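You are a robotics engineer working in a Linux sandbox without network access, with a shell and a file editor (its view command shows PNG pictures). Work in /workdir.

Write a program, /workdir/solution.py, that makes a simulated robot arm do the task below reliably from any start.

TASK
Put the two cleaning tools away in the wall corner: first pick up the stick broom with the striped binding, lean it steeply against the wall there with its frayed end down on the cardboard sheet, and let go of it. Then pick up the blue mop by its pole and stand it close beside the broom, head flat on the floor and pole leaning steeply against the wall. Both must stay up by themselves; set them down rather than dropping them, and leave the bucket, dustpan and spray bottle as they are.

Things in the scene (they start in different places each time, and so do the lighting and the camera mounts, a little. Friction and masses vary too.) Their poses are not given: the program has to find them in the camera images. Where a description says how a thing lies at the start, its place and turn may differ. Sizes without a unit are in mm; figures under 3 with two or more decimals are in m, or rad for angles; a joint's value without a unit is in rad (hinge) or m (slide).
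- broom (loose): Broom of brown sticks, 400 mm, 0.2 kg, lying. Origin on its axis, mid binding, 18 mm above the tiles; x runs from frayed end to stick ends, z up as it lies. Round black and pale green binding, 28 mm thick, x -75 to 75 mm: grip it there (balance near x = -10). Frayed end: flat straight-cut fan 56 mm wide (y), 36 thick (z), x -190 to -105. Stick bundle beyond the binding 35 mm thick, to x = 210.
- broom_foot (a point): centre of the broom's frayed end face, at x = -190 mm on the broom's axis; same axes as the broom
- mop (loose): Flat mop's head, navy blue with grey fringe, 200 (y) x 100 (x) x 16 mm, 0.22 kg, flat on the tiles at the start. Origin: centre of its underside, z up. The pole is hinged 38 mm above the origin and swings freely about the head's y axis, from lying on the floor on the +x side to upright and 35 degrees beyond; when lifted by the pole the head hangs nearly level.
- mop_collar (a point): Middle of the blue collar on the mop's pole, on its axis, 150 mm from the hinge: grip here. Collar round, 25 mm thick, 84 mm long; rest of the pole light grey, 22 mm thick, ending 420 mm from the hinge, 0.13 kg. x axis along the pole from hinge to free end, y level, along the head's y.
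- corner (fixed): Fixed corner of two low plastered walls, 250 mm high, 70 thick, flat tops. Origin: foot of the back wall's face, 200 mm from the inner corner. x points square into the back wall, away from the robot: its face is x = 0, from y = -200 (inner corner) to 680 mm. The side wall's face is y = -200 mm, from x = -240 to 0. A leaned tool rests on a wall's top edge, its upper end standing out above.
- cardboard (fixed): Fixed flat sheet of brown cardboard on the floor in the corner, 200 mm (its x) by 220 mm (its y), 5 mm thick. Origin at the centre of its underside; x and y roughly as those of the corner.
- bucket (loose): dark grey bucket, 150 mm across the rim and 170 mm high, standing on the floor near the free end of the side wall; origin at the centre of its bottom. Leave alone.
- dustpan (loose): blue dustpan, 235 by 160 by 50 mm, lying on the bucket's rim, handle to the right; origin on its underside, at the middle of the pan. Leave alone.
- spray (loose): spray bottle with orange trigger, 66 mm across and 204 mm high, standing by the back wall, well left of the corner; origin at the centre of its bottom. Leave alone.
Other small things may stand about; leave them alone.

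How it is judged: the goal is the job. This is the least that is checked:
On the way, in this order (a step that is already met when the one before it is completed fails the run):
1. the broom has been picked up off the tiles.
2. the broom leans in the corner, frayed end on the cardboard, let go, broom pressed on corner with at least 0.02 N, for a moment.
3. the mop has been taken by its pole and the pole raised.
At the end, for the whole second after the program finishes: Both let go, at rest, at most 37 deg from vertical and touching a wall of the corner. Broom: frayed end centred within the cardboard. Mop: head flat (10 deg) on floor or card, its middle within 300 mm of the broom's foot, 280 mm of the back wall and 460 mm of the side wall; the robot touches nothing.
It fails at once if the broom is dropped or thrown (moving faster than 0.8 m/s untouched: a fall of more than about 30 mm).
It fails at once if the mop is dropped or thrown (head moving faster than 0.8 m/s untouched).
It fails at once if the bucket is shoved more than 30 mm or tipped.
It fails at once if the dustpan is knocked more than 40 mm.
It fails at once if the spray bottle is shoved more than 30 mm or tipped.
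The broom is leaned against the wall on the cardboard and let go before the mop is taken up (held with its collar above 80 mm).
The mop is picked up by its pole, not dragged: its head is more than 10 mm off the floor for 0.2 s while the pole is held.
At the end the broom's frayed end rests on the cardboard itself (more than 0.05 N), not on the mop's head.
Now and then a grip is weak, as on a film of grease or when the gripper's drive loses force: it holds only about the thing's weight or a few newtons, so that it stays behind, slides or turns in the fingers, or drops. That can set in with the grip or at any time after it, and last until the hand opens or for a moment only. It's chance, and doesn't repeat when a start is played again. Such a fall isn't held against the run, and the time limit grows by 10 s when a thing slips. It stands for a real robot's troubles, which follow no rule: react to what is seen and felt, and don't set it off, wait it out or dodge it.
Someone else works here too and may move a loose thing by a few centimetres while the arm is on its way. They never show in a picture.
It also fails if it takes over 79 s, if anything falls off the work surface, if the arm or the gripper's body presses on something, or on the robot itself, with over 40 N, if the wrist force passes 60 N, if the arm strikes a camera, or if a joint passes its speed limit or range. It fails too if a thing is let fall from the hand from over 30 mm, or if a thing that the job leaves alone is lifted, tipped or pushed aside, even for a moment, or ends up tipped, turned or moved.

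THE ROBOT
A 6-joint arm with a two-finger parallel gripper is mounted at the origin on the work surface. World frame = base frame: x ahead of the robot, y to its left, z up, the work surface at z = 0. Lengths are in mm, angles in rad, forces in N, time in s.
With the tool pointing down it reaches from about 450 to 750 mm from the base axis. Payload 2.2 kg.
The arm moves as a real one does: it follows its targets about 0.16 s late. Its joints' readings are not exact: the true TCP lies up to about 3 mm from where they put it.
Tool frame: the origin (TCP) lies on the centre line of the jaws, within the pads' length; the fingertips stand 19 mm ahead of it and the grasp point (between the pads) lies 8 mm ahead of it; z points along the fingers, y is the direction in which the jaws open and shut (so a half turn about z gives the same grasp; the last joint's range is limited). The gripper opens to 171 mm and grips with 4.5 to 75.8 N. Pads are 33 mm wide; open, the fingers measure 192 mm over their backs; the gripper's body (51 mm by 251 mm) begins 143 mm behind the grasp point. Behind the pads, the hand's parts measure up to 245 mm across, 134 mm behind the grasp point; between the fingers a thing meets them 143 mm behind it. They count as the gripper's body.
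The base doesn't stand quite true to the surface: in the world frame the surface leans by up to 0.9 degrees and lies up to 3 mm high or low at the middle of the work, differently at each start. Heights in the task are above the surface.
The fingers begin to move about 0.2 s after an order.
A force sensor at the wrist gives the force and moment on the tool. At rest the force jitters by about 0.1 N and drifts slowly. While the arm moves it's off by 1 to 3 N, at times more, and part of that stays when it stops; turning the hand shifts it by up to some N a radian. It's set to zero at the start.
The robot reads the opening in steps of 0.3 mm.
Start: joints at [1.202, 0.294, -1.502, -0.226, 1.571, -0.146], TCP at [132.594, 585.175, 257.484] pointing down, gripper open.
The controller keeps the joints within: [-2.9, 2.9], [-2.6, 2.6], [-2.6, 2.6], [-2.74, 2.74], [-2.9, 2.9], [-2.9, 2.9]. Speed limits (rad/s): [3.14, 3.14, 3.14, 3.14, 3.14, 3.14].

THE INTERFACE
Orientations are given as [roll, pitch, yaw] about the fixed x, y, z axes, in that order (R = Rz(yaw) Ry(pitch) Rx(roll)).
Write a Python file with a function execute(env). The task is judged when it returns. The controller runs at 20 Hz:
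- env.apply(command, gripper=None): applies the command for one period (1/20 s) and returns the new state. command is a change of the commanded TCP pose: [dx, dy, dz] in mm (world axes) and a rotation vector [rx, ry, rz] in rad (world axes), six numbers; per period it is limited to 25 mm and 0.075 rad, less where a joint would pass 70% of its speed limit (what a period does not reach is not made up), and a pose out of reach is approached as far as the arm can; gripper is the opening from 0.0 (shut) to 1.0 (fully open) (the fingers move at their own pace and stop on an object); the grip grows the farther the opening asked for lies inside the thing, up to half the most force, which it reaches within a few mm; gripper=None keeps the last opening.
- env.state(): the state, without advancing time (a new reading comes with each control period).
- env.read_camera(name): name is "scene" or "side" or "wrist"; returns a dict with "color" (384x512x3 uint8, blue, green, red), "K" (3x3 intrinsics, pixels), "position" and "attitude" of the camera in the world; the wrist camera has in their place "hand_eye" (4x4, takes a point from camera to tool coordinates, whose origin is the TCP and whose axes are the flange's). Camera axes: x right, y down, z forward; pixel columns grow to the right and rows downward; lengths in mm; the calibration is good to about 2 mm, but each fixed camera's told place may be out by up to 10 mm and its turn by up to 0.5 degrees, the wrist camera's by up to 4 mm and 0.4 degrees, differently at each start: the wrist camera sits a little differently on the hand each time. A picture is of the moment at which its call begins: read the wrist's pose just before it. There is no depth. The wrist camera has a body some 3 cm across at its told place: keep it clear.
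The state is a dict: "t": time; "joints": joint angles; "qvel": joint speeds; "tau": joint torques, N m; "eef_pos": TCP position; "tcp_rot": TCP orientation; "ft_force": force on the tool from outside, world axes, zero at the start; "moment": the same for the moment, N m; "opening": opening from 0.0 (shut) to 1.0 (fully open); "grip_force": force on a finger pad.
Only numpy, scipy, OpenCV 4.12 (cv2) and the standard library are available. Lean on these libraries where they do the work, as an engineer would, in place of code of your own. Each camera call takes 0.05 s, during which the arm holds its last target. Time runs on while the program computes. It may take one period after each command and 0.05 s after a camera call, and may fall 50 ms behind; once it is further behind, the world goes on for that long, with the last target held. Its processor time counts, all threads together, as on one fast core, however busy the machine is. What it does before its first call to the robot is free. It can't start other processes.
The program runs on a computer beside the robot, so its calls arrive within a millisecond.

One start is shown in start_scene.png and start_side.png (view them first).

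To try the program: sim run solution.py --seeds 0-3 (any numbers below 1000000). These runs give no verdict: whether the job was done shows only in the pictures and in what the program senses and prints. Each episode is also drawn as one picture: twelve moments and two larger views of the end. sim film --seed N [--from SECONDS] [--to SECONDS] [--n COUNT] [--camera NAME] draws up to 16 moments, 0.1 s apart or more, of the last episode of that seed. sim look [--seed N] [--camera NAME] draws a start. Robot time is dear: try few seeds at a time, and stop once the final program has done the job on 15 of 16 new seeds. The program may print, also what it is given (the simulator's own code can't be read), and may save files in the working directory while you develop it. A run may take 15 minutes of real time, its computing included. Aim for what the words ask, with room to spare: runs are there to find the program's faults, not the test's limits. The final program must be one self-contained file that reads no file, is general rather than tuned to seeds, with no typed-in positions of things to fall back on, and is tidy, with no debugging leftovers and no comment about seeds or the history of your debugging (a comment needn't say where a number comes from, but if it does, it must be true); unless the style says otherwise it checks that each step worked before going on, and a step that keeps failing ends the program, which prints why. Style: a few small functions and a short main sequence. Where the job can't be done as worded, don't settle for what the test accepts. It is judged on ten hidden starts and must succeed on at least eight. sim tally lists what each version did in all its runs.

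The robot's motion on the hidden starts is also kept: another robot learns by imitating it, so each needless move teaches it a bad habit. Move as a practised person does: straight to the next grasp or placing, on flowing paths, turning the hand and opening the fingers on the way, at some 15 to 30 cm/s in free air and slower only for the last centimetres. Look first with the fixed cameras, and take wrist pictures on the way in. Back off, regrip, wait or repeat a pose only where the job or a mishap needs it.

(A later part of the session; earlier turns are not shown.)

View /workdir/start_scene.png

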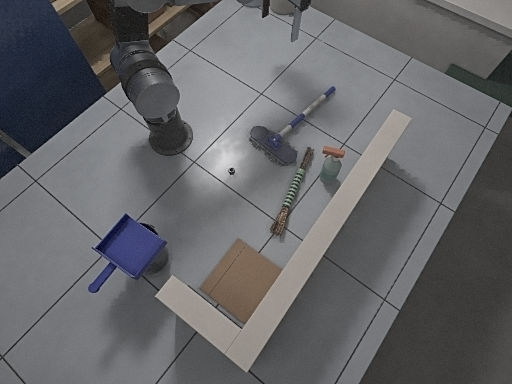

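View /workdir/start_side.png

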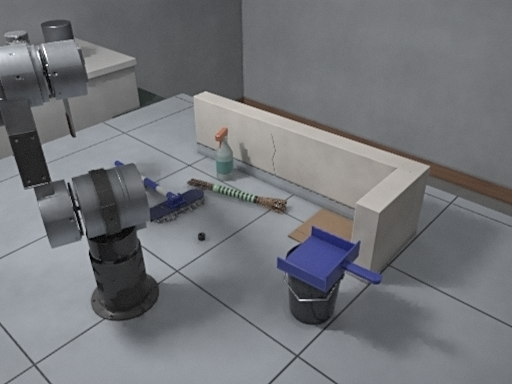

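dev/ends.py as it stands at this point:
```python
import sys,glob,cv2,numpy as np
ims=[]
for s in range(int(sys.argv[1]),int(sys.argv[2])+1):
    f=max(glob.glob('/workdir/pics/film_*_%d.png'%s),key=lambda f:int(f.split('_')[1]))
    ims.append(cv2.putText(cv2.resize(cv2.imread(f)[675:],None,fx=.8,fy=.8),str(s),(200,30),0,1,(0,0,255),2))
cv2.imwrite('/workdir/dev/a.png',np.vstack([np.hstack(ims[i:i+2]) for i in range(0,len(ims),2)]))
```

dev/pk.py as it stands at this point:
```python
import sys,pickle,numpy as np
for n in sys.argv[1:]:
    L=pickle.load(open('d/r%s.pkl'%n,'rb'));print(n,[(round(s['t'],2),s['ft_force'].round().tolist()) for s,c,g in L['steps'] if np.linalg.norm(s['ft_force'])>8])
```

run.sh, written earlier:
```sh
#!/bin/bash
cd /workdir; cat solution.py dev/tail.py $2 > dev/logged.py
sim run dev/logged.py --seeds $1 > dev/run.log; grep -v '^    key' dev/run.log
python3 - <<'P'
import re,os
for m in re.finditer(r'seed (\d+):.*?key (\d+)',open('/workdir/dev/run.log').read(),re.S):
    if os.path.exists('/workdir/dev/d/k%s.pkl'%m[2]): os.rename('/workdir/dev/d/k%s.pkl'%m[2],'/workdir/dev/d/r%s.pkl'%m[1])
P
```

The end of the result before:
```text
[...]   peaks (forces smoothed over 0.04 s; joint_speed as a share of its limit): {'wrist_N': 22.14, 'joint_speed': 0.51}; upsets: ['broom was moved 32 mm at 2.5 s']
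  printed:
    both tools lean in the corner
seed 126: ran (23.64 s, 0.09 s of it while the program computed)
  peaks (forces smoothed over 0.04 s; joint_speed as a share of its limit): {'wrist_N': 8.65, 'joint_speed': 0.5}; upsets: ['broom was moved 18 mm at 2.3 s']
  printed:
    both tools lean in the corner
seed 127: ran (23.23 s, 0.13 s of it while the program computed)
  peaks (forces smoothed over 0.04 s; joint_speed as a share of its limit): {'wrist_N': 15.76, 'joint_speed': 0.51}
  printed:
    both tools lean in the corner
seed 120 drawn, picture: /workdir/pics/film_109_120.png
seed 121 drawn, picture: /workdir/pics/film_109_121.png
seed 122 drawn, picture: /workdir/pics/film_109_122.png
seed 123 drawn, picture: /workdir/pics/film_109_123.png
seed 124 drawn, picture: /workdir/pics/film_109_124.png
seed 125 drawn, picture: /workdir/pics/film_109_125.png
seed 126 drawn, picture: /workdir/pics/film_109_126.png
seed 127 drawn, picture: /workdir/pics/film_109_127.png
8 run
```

```bash
cd /workdir && python3 dev/ends.py 120 127 && sim film --seed 123 --from 4 --to 11.5 --n 16 && cp pics/$(ls -t pics | head -1) dev/b.png && dev/run.sh 123 && dev/run.sh 125 && cd dev && python3 pk.py 123 125
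```

View /workdir/dev/a.png

View /workdir/dev/b.png

```text
picture: /workdir/pics/part_5_123.png
seed 123: ran (24.11 s, 0.11 s of it while the program computed)
  peaks (forces smoothed over 0.04 s; joint_speed as a share of its limit): {'wrist_N': 11.95, 'joint_speed': 0.5}; upsets: ['broom was moved 18 mm at 2.0 s']
  printed:
    0.00   find_corner [ 658.9 -169.6    0.    -5.3    0.     0. ]
    0.00   find_spray (array([612., 290.]), array([34., 34.]))
    0.00   find_tool [448.6  24.9  18.   73.4   0.    0. ]
    0.00   find_tool [392.9 416.1  28.4  75.1   0.    3.7]
    0.00 reach
    2.66   track_tool [459.9  34.9  18.   74.7   0.    0. ]
    3.11   track_tool [458.2  33.   18.   74.2   0.    0. ]
    0.00   grasp [-4.9  0.   4.1  0.  -0.  30. ]
    4.76 plan_carry
    7.76 set_down
       foot [-105.  -32.   11.] lean 21.2 wall 3.5 
    9.81 let_go
    10.61   still_there True
    10.61 reach
    13.06   track_tool [394.1 403.9  28.4  75.1   0.    3.7]
    13.51   track_tool [395.2 400.9  28.4  71.1   0.    3.7]
    10.61   grasp [-10.9  -0.   -3.5   0.   -0.1  30. ]
    15.16 plan_carry
    18.26 set_down
       foot [-100.  168.   39.] lean 22.2 wall 10.5 
    20.46 let_go
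    21.56   still_there True
    21.56   still_there False
    21.56   still_there True
    both tools lean in the corner
    end 21.56
seed 123 drawn, picture: /workdir/pics/film_110_123.png
1 run
seed 125: ran (24.07 s, 0.12 s of it while the program computed)
  peaks (forces smoothed over 0.04 s; joint_speed as a share of its limit): {'wrist_N': 22.19, 'joint_speed': 0.51}; upsets: ['broom was moved 32 mm at 2.5 s']
  printed:
    0.00   find_corner [ 727.4 -127.8    0.    -4.9    0.     0. ]
    0.00   find_spray (array([672., 312.]), array([34., 34.]))
    0.00   find_tool [515.5  -4.9  18.   69.9   0.    0. ]
    0.00   find_tool [541.5 389.7  28.4  54.9   0.    3.7]
    0.00 reach
    2.92   track_tool [524.5  28.7  18.   70.2   0.    0. ]
    3.42   track_tool [524.6  28.9  18.   70.    0.    0. ]
    0.00   grasp [-4.9  0.   4.   0.  -0.  30. ]
    5.08 plan_carry
    7.88 set_down
       foot [-103.  -39.   12.] lean 20.9 wall 2.2 
    9.82 let_go
    10.62   still_there True
    10.62 reach
    12.88   track_tool [546.9 401.   28.4  54.2   0.    3.7]
    13.38   track_tool [547.2 401.1  28.4  54.9   0.    3.7]
    10.62   grasp [-21.9   1.7   5.1   0.  -18.3  25. ]
    15.03 plan_carry
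    18.38 set_down
       foot [-98. 162.  40.] lean 21.7 wall 7.9 
    20.48 let_go
    21.57   still_there True
    21.57   still_there True
    both tools lean in the corner
    end 21.57
seed 125 drawn, picture: /workdir/pics/film_111_125.png
1 run
123 [(9.81, [-15.0, 4.0, 3.0])]
125 [(9.78, [-13.0, 2.0, 5.0]), (9.82, [-26.0, 5.0, 9.0]), (9.88, [-11.0, 2.0, 3.0])]
```

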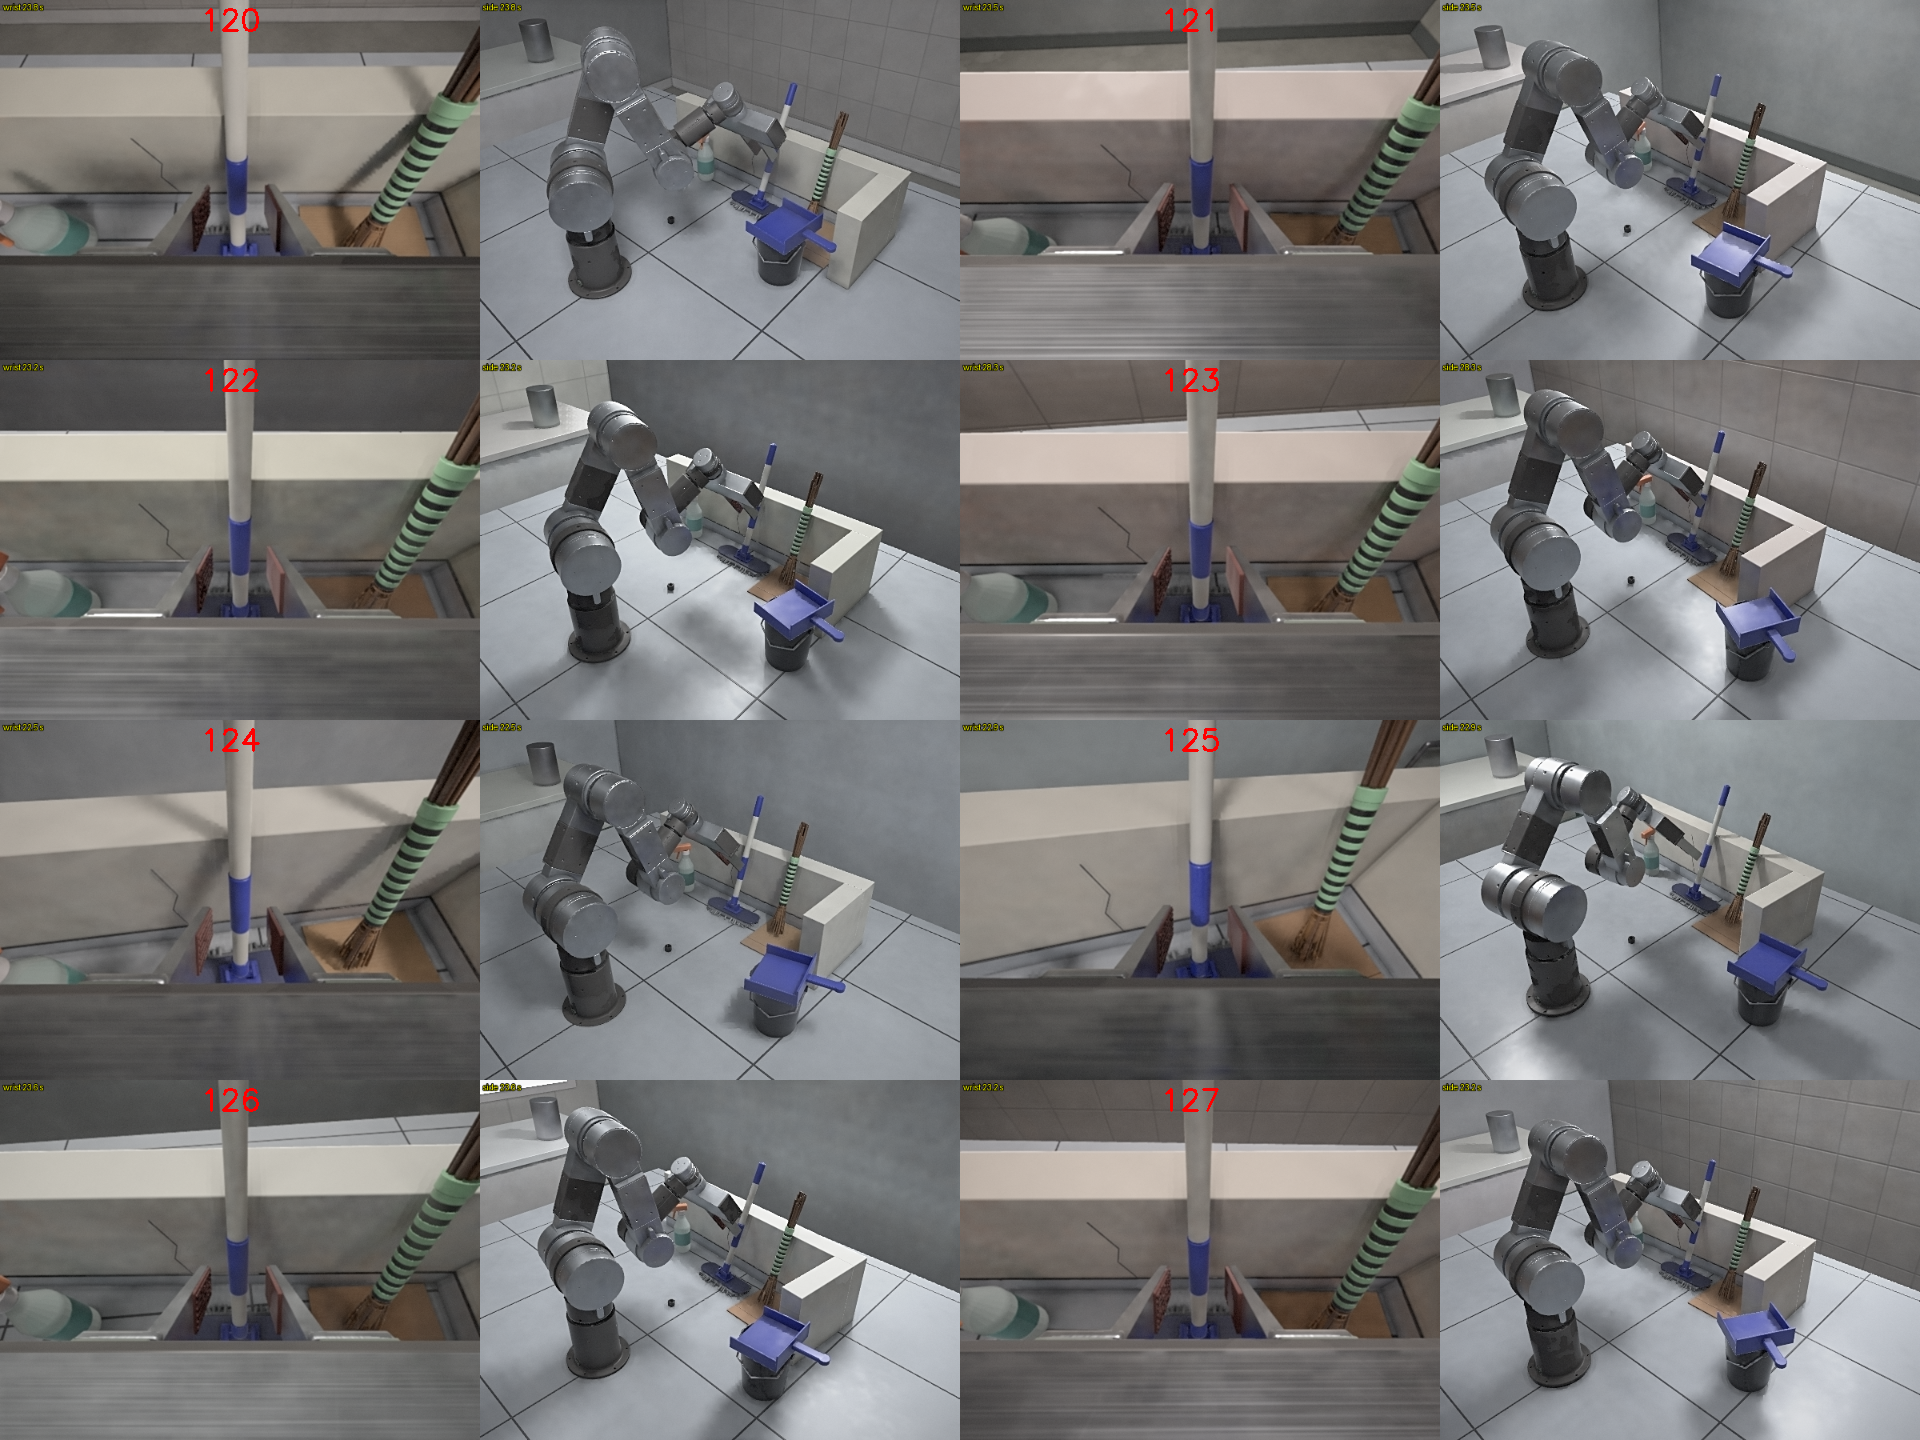

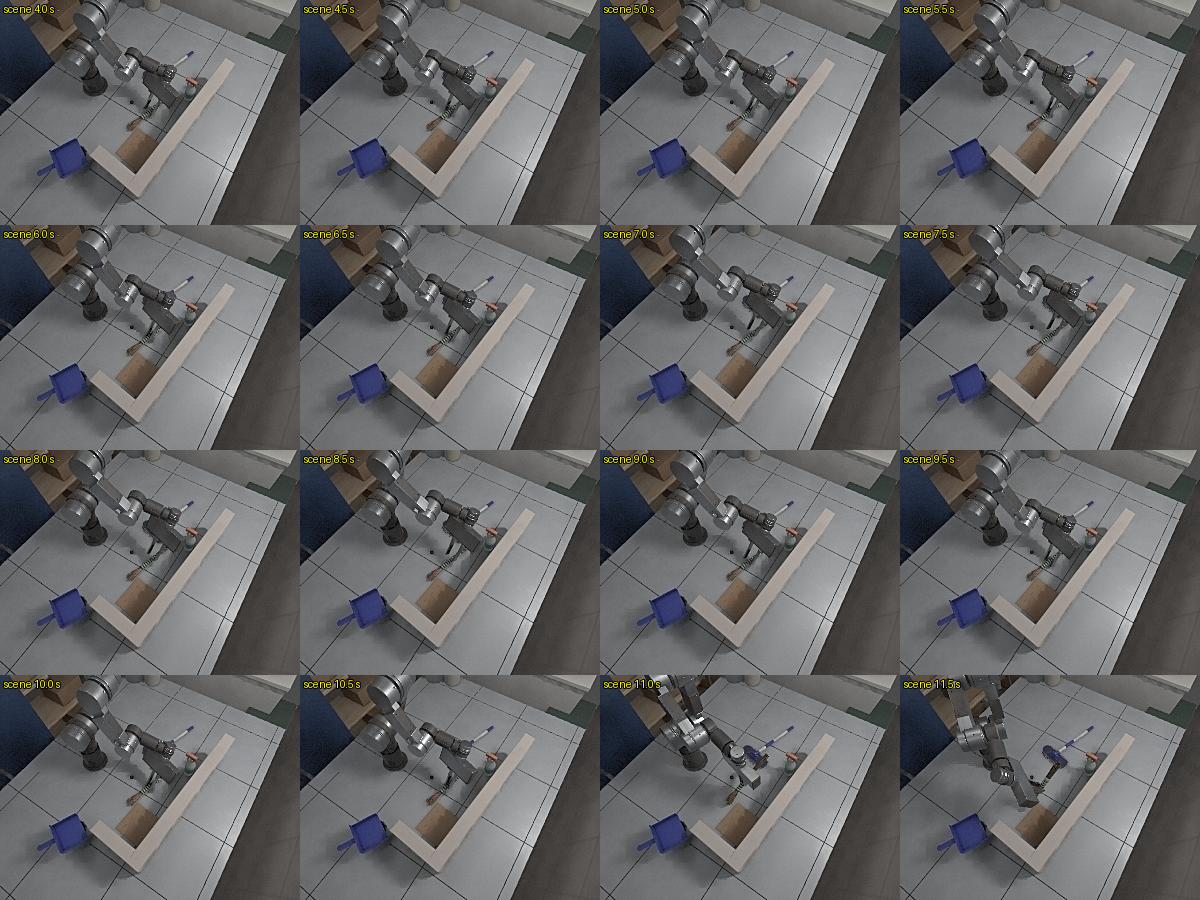

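```bash
cd /workdir && sim run solution.py --seeds 128-135 | grep -v drawn; python3 dev/ends.py 128 135; md5sum solution.py
```

View /workdir/dev/a.png

```text
seed 128: ran (28.8 s, 0.5 s of it while the program computed)
  peaks (forces smoothed over 0.04 s; joint_speed as a share of its limit): {'wrist_N': 10.02, 'joint_speed': 0.51}
  printed:
    the grip on the broom did not hold
    both tools lean in the corner
seed 129: ran (28.82 s, 0.52 s of it while the program computed)
  peaks (forces smoothed over 0.04 s; joint_speed as a share of its limit): {'wrist_N': 6.29, 'joint_speed': 0.5}
  printed:
    the grip on the broom did not hold
    both tools lean in the corner
seed 130: ran (24.96 s, 0.11 s of it while the program computed)
  peaks (forces smoothed over 0.04 s; joint_speed as a share of its limit): {'wrist_N': 8.31, 'joint_speed': 0.51}; upsets: ['broom was moved 34 mm at 2.4 s']
  printed:
    both tools lean in the corner
seed 131: ran (22.93 s, 0.18 s of it while the program computed)
  peaks (forces smoothed over 0.04 s; joint_speed as a share of its limit): {'wrist_N': 15.6, 'joint_speed': 0.51}
  printed:
    both tools lean in the corner
seed 132: ran (23.77 s, 0.12 s of it while the program computed)
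  peaks (forces smoothed over 0.04 s; joint_speed as a share of its limit): {'wrist_N': 17.65, 'joint_speed': 0.51}
  printed:
    both tools lean in the corner
seed 133: ran (23.62 s, 0.12 s of it while the program computed)
  peaks (forces smoothed over 0.04 s; joint_speed as a share of its limit): {'wrist_N': 9.13, 'joint_speed': 0.51}; upsets: ['broom was moved 21 mm at 2.1 s']
  printed:
    both tools lean in the corner
seed 134: ran (23.56 s, 0.11 s of it while the program computed)
  peaks (forces smoothed over 0.04 s; joint_speed as a share of its limit): {'wrist_N': 12.63, 'joint_speed': 0.51}; upsets: ['broom was moved 31 mm at 2.8 s']
  printed:
    both tools lean in the corner
seed 135: ran (21.98 s, 0.08 s of it while the program computed)
  peaks (forces smoothed over 0.04 s; joint_speed as a share of its limit): {'wrist_N': 10.31, 'joint_speed': 0.5}
  printed:
    both tools lean in the corner
8 run
54302939297c0e2bbdf1b18329f18822  solution.py
```

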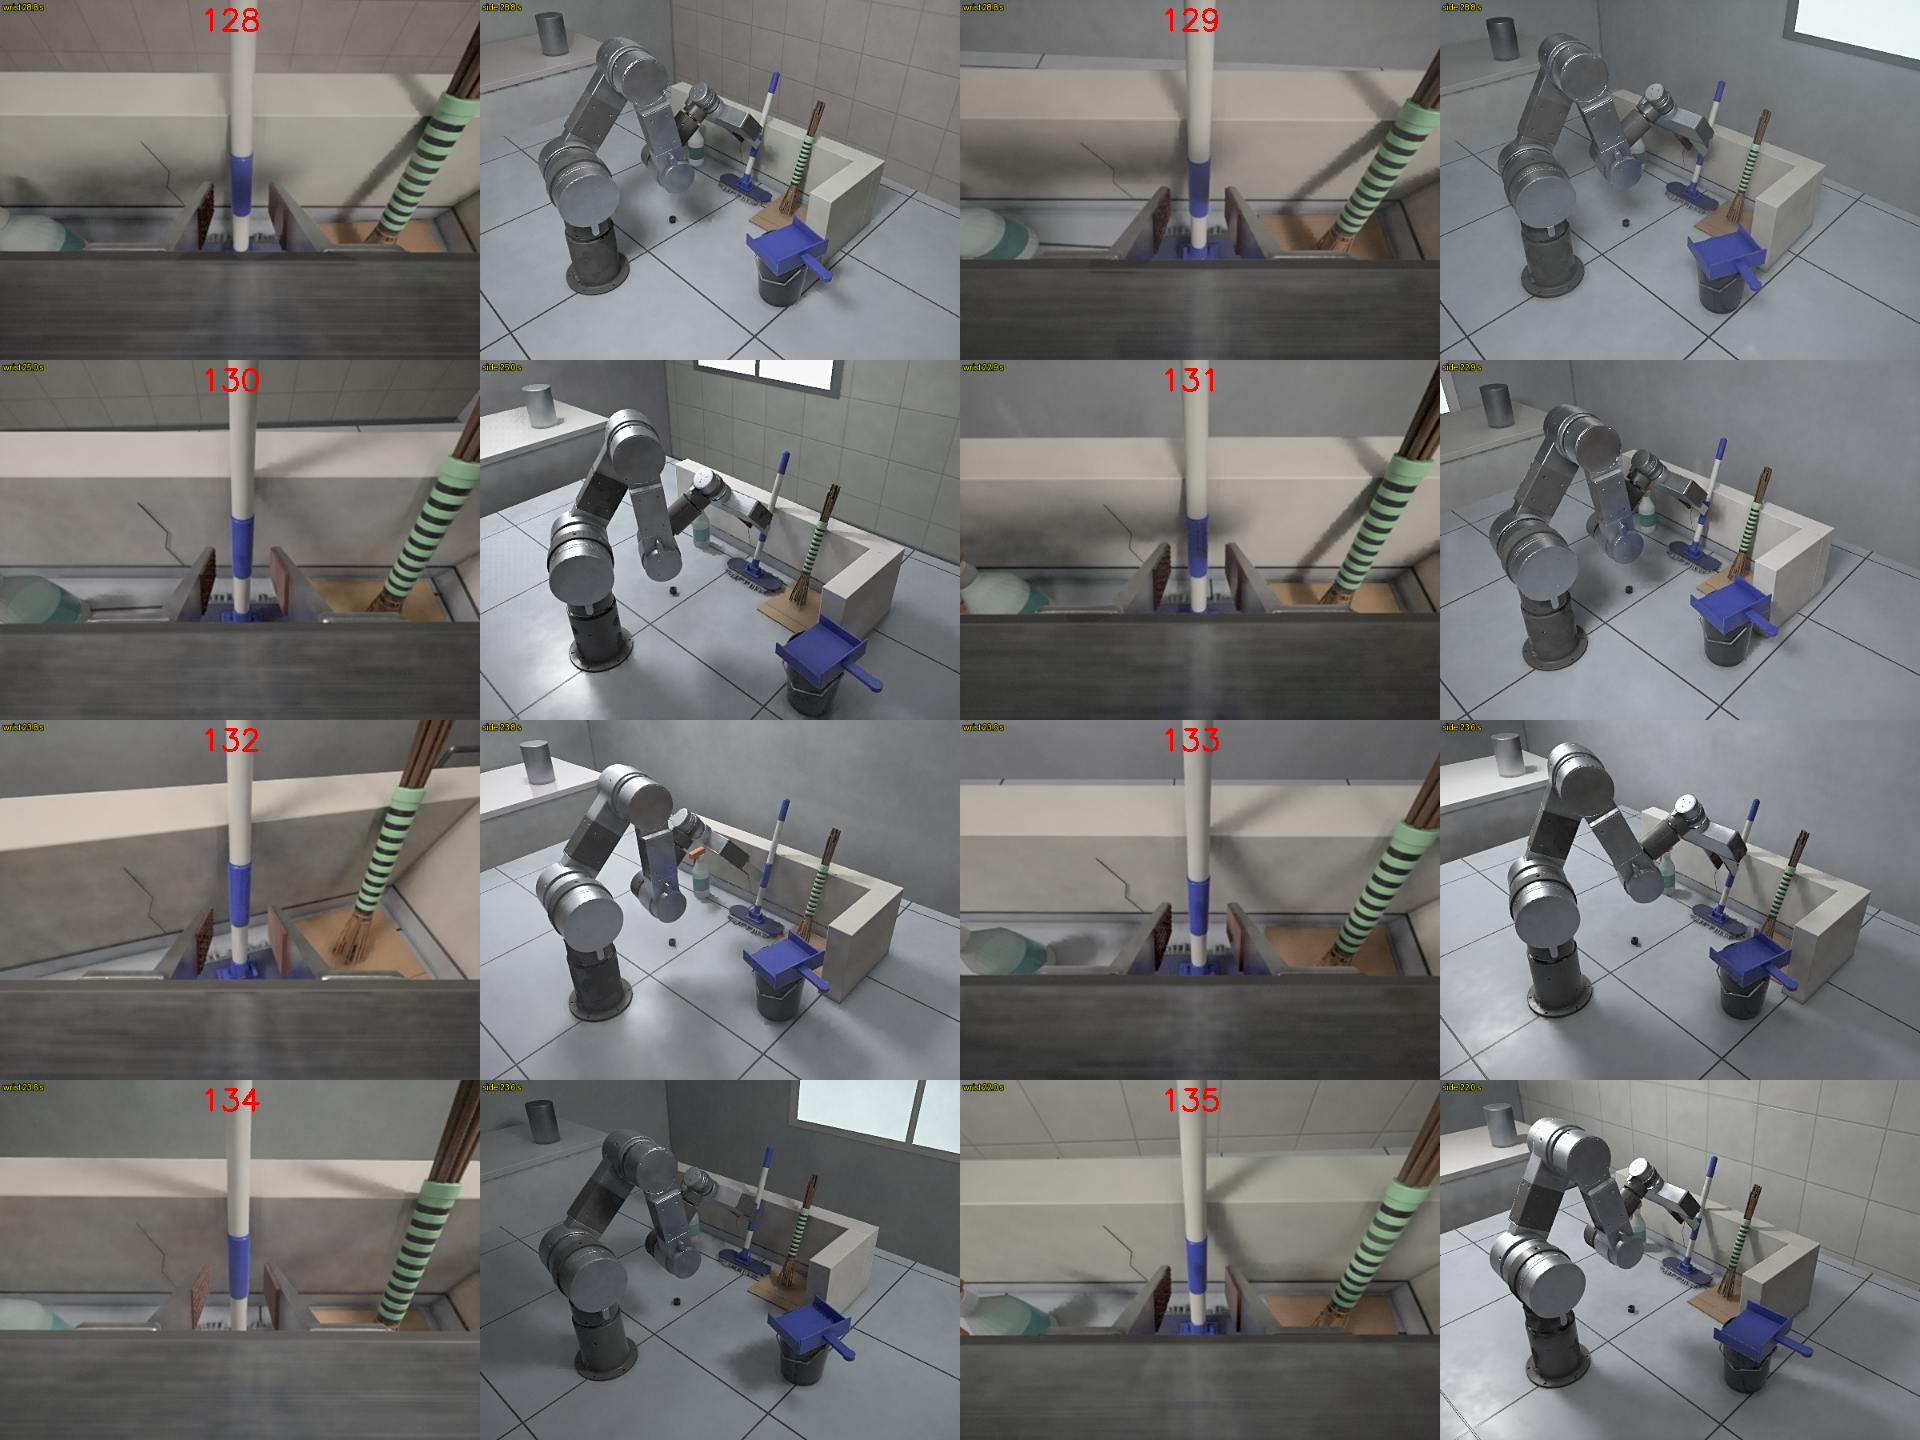

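```bash
cd /workdir && for s in 128 129; do sim film --seed $s --from 4.6 --to 8.1 --n 8 --camera side; done; python3 -c "
import cv2,glob,numpy as np
cv2.imwrite('dev/b.png',np.vstack([cv2.imread(sorted(glob.glob('pics/part_*_%d.png'%s))[-1]) for s in (128,129)]))"; sim run solution.py --seeds 128-129 | grep -v drawn; sim tally | tail -12
```

View /workdir/dev/b.png

```text
picture: /workdir/pics/part_6_128.png
picture: /workdir/pics/part_7_129.png
seed 128: ran (24.5 s, 0.1 s of it while the program computed)
  peaks (forces smoothed over 0.04 s; joint_speed as a share of its limit): {'wrist_N': 5.97, 'joint_speed': 0.51}
  printed:
    both tools lean in the corner
seed 129: ran (24.14 s, 0.09 s of it while the program computed)
  peaks (forces smoothed over 0.04 s; joint_speed as a share of its limit): {'wrist_N': 6.54, 'joint_speed': 0.5}
  printed:
    both tools lean in the corner
2 run
version 9, dev/logged.py: 1 runs, on seeds 7; peak wrist force 9 N, highest fall 0 mm, largest shift of a thing to be left alone 0 mm
version 10, dev/logged.py: 1 runs, on seeds 7; peak wrist force 21 N, highest fall 0 mm, largest shift of a thing to be left alone 0 mm
version 11, dev/logged.py: 1 runs, on seeds 11; peak wrist force 8 N, highest fall 0 mm, largest shift of a thing to be left alone 0 mm
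version 12, solution.py: 16 runs, on seeds 100-115; peak wrist force 30 N, highest fall 56 mm, largest shift of a thing to be left alone 0 mm
version 13, dev/logged.py: 2 runs, on seeds 110-111; peak wrist force 28 N, highest fall 48 mm, largest shift of a thing to be left alone 0 mm
version 14, dev/grab2.py: 40 runs, on seeds 300-339; peak wrist force 0 N, highest fall 0 mm, largest shift of a thing to be left alone 0 mm
version 15, dev/logged.py: 3 runs, on seeds 110,309,333; peak wrist force 18 N, highest fall 0 mm, largest shift of a thing to be left alone 0 mm
version 16, dev/logged.py: 1 runs, on seeds 110; peak wrist force 8 N, highest fall 0 mm, largest shift of a thing to be left alone 0 mm
version 17, dev/logged.py: 1 runs, on seeds 316; peak wrist force 25 N, highest fall 0 mm, largest shift of a thing to be left alone 0 mm
version 18, dev/logged.py: 1 runs, on seeds 316; peak wrist force 9 N, highest fall 0 mm, largest shift of a thing to be left alone 0 mm
version 19, solution.py as it stands: 18 runs, on seeds 120-135; peak wrist force 22 N, highest fall 0 mm, largest shift of a thing to be left alone 0 mm
version 20, dev/logged.py: 2 runs, on seeds 123,125; peak wrist force 22 N, highest fall 0 mm, largest shift of a thing to be left alone 0 mm
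```

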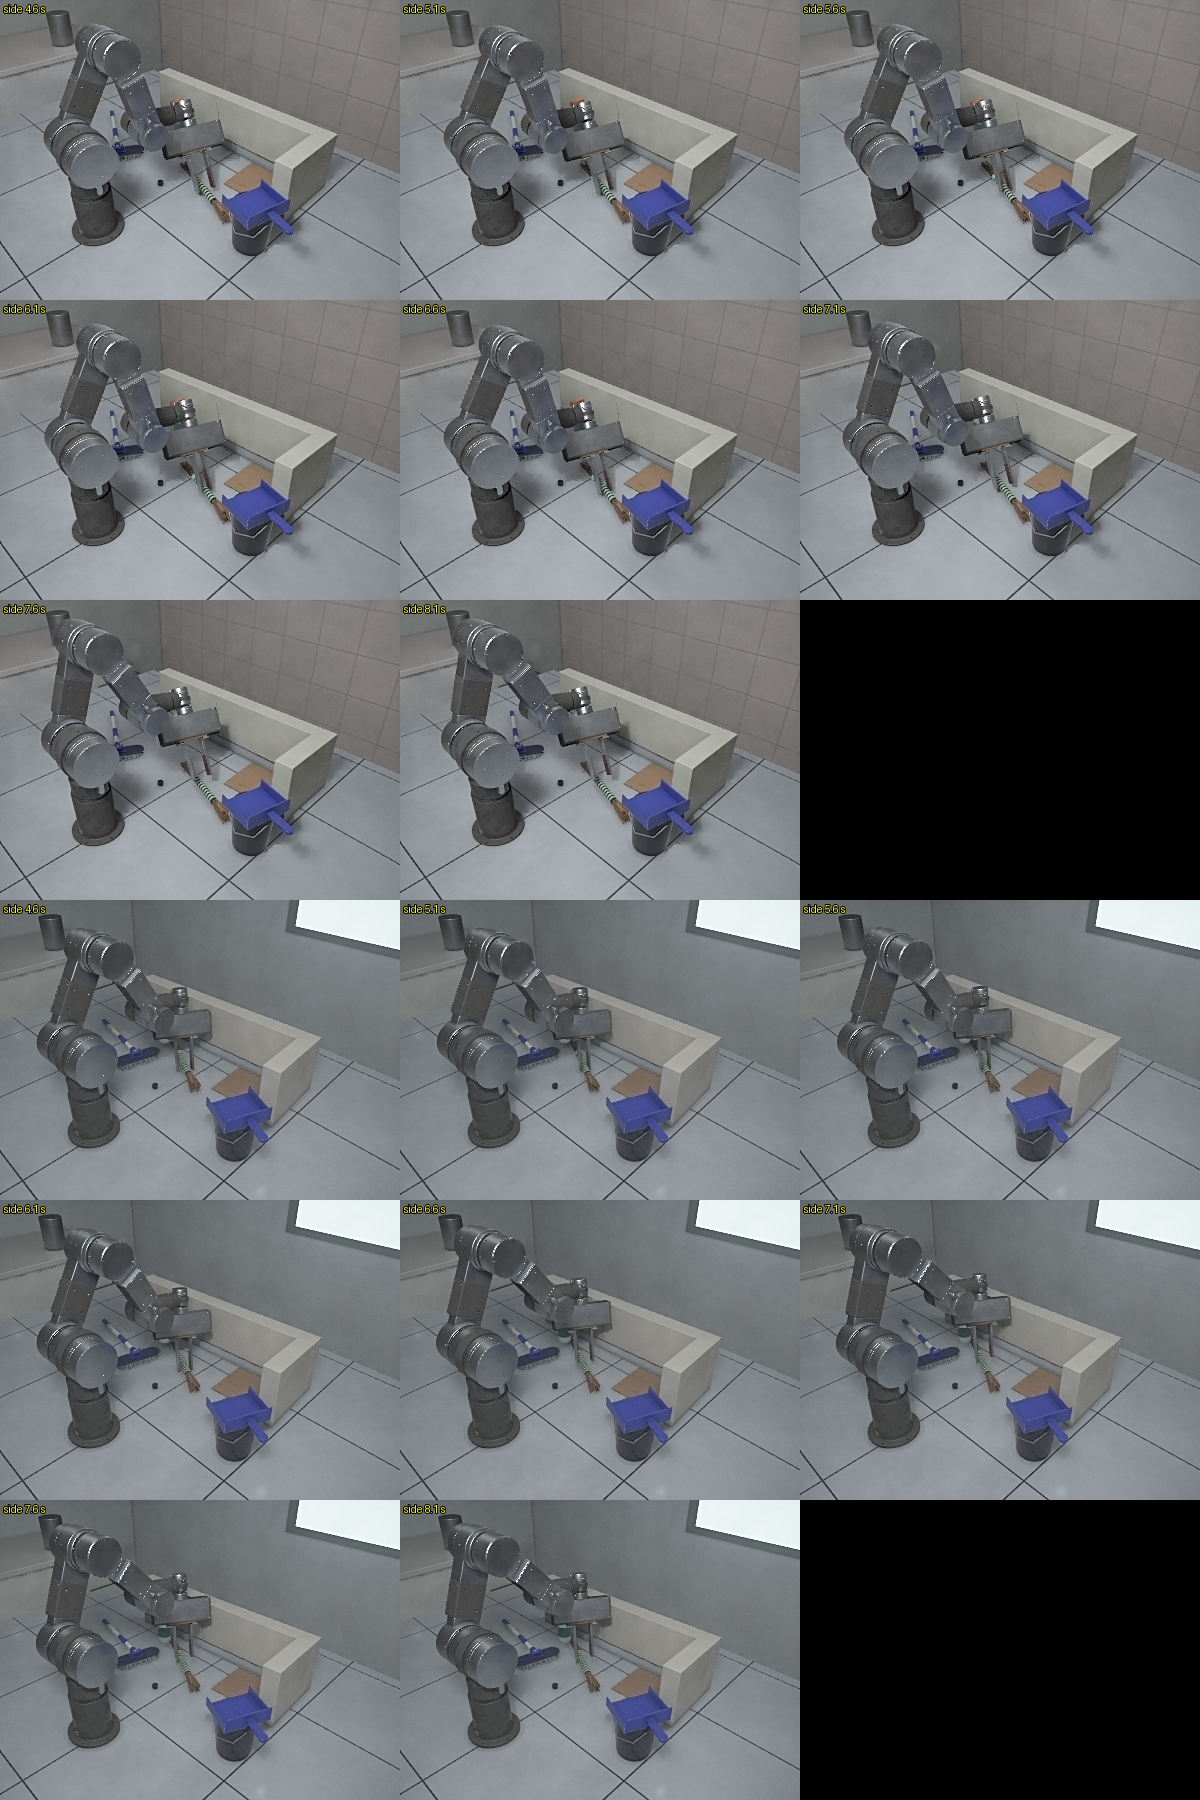

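```bash
cd /workdir && sim tally | head -10; grep -nE 'seed|debug|open\(|pickle|print' solution.py; awk 'length>120' solution.py; md5sum solution.py; wc -l solution.py
```

```text
versions 1-8: 34 runs
version 9, dev/logged.py: 1 runs, on seeds 7; peak wrist force 9 N, highest fall 0 mm, largest shift of a thing to be left alone 0 mm
version 10, dev/logged.py: 1 runs, on seeds 7; peak wrist force 21 N, highest fall 0 mm, largest shift of a thing to be left alone 0 mm
version 11, dev/logged.py: 1 runs, on seeds 11; peak wrist force 8 N, highest fall 0 mm, largest shift of a thing to be left alone 0 mm
version 12, solution.py: 16 runs, on seeds 100-115; peak wrist force 30 N, highest fall 56 mm, largest shift of a thing to be left alone 0 mm
version 13, dev/logged.py: 2 runs, on seeds 110-111; peak wrist force 28 N, highest fall 48 mm, largest shift of a thing to be left alone 0 mm
version 14, dev/grab2.py: 40 runs, on seeds 300-339; peak wrist force 0 N, highest fall 0 mm, largest shift of a thing to be left alone 0 mm
version 15, dev/logged.py: 3 runs, on seeds 110,309,333; peak wrist force 18 N, highest fall 0 mm, largest shift of a thing to be left alone 0 mm
version 16, dev/logged.py: 1 runs, on seeds 110; peak wrist force 8 N, highest fall 0 mm, largest shift of a thing to be left alone 0 mm
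version 17, dev/logged.py: 1 runs, on seeds 316; peak wrist force 25 N, highest fall 0 mm, largest shift of a thing to be left alone 0 mm
883:            print(f"the {tool.name} did not stay as it was set")
885:            print(mishap)
903:        print("both tools lean in the corner")
905:        print("stopped:", failure)
54302939297c0e2bbdf1b18329f18822  solution.py
905 solution.py
```

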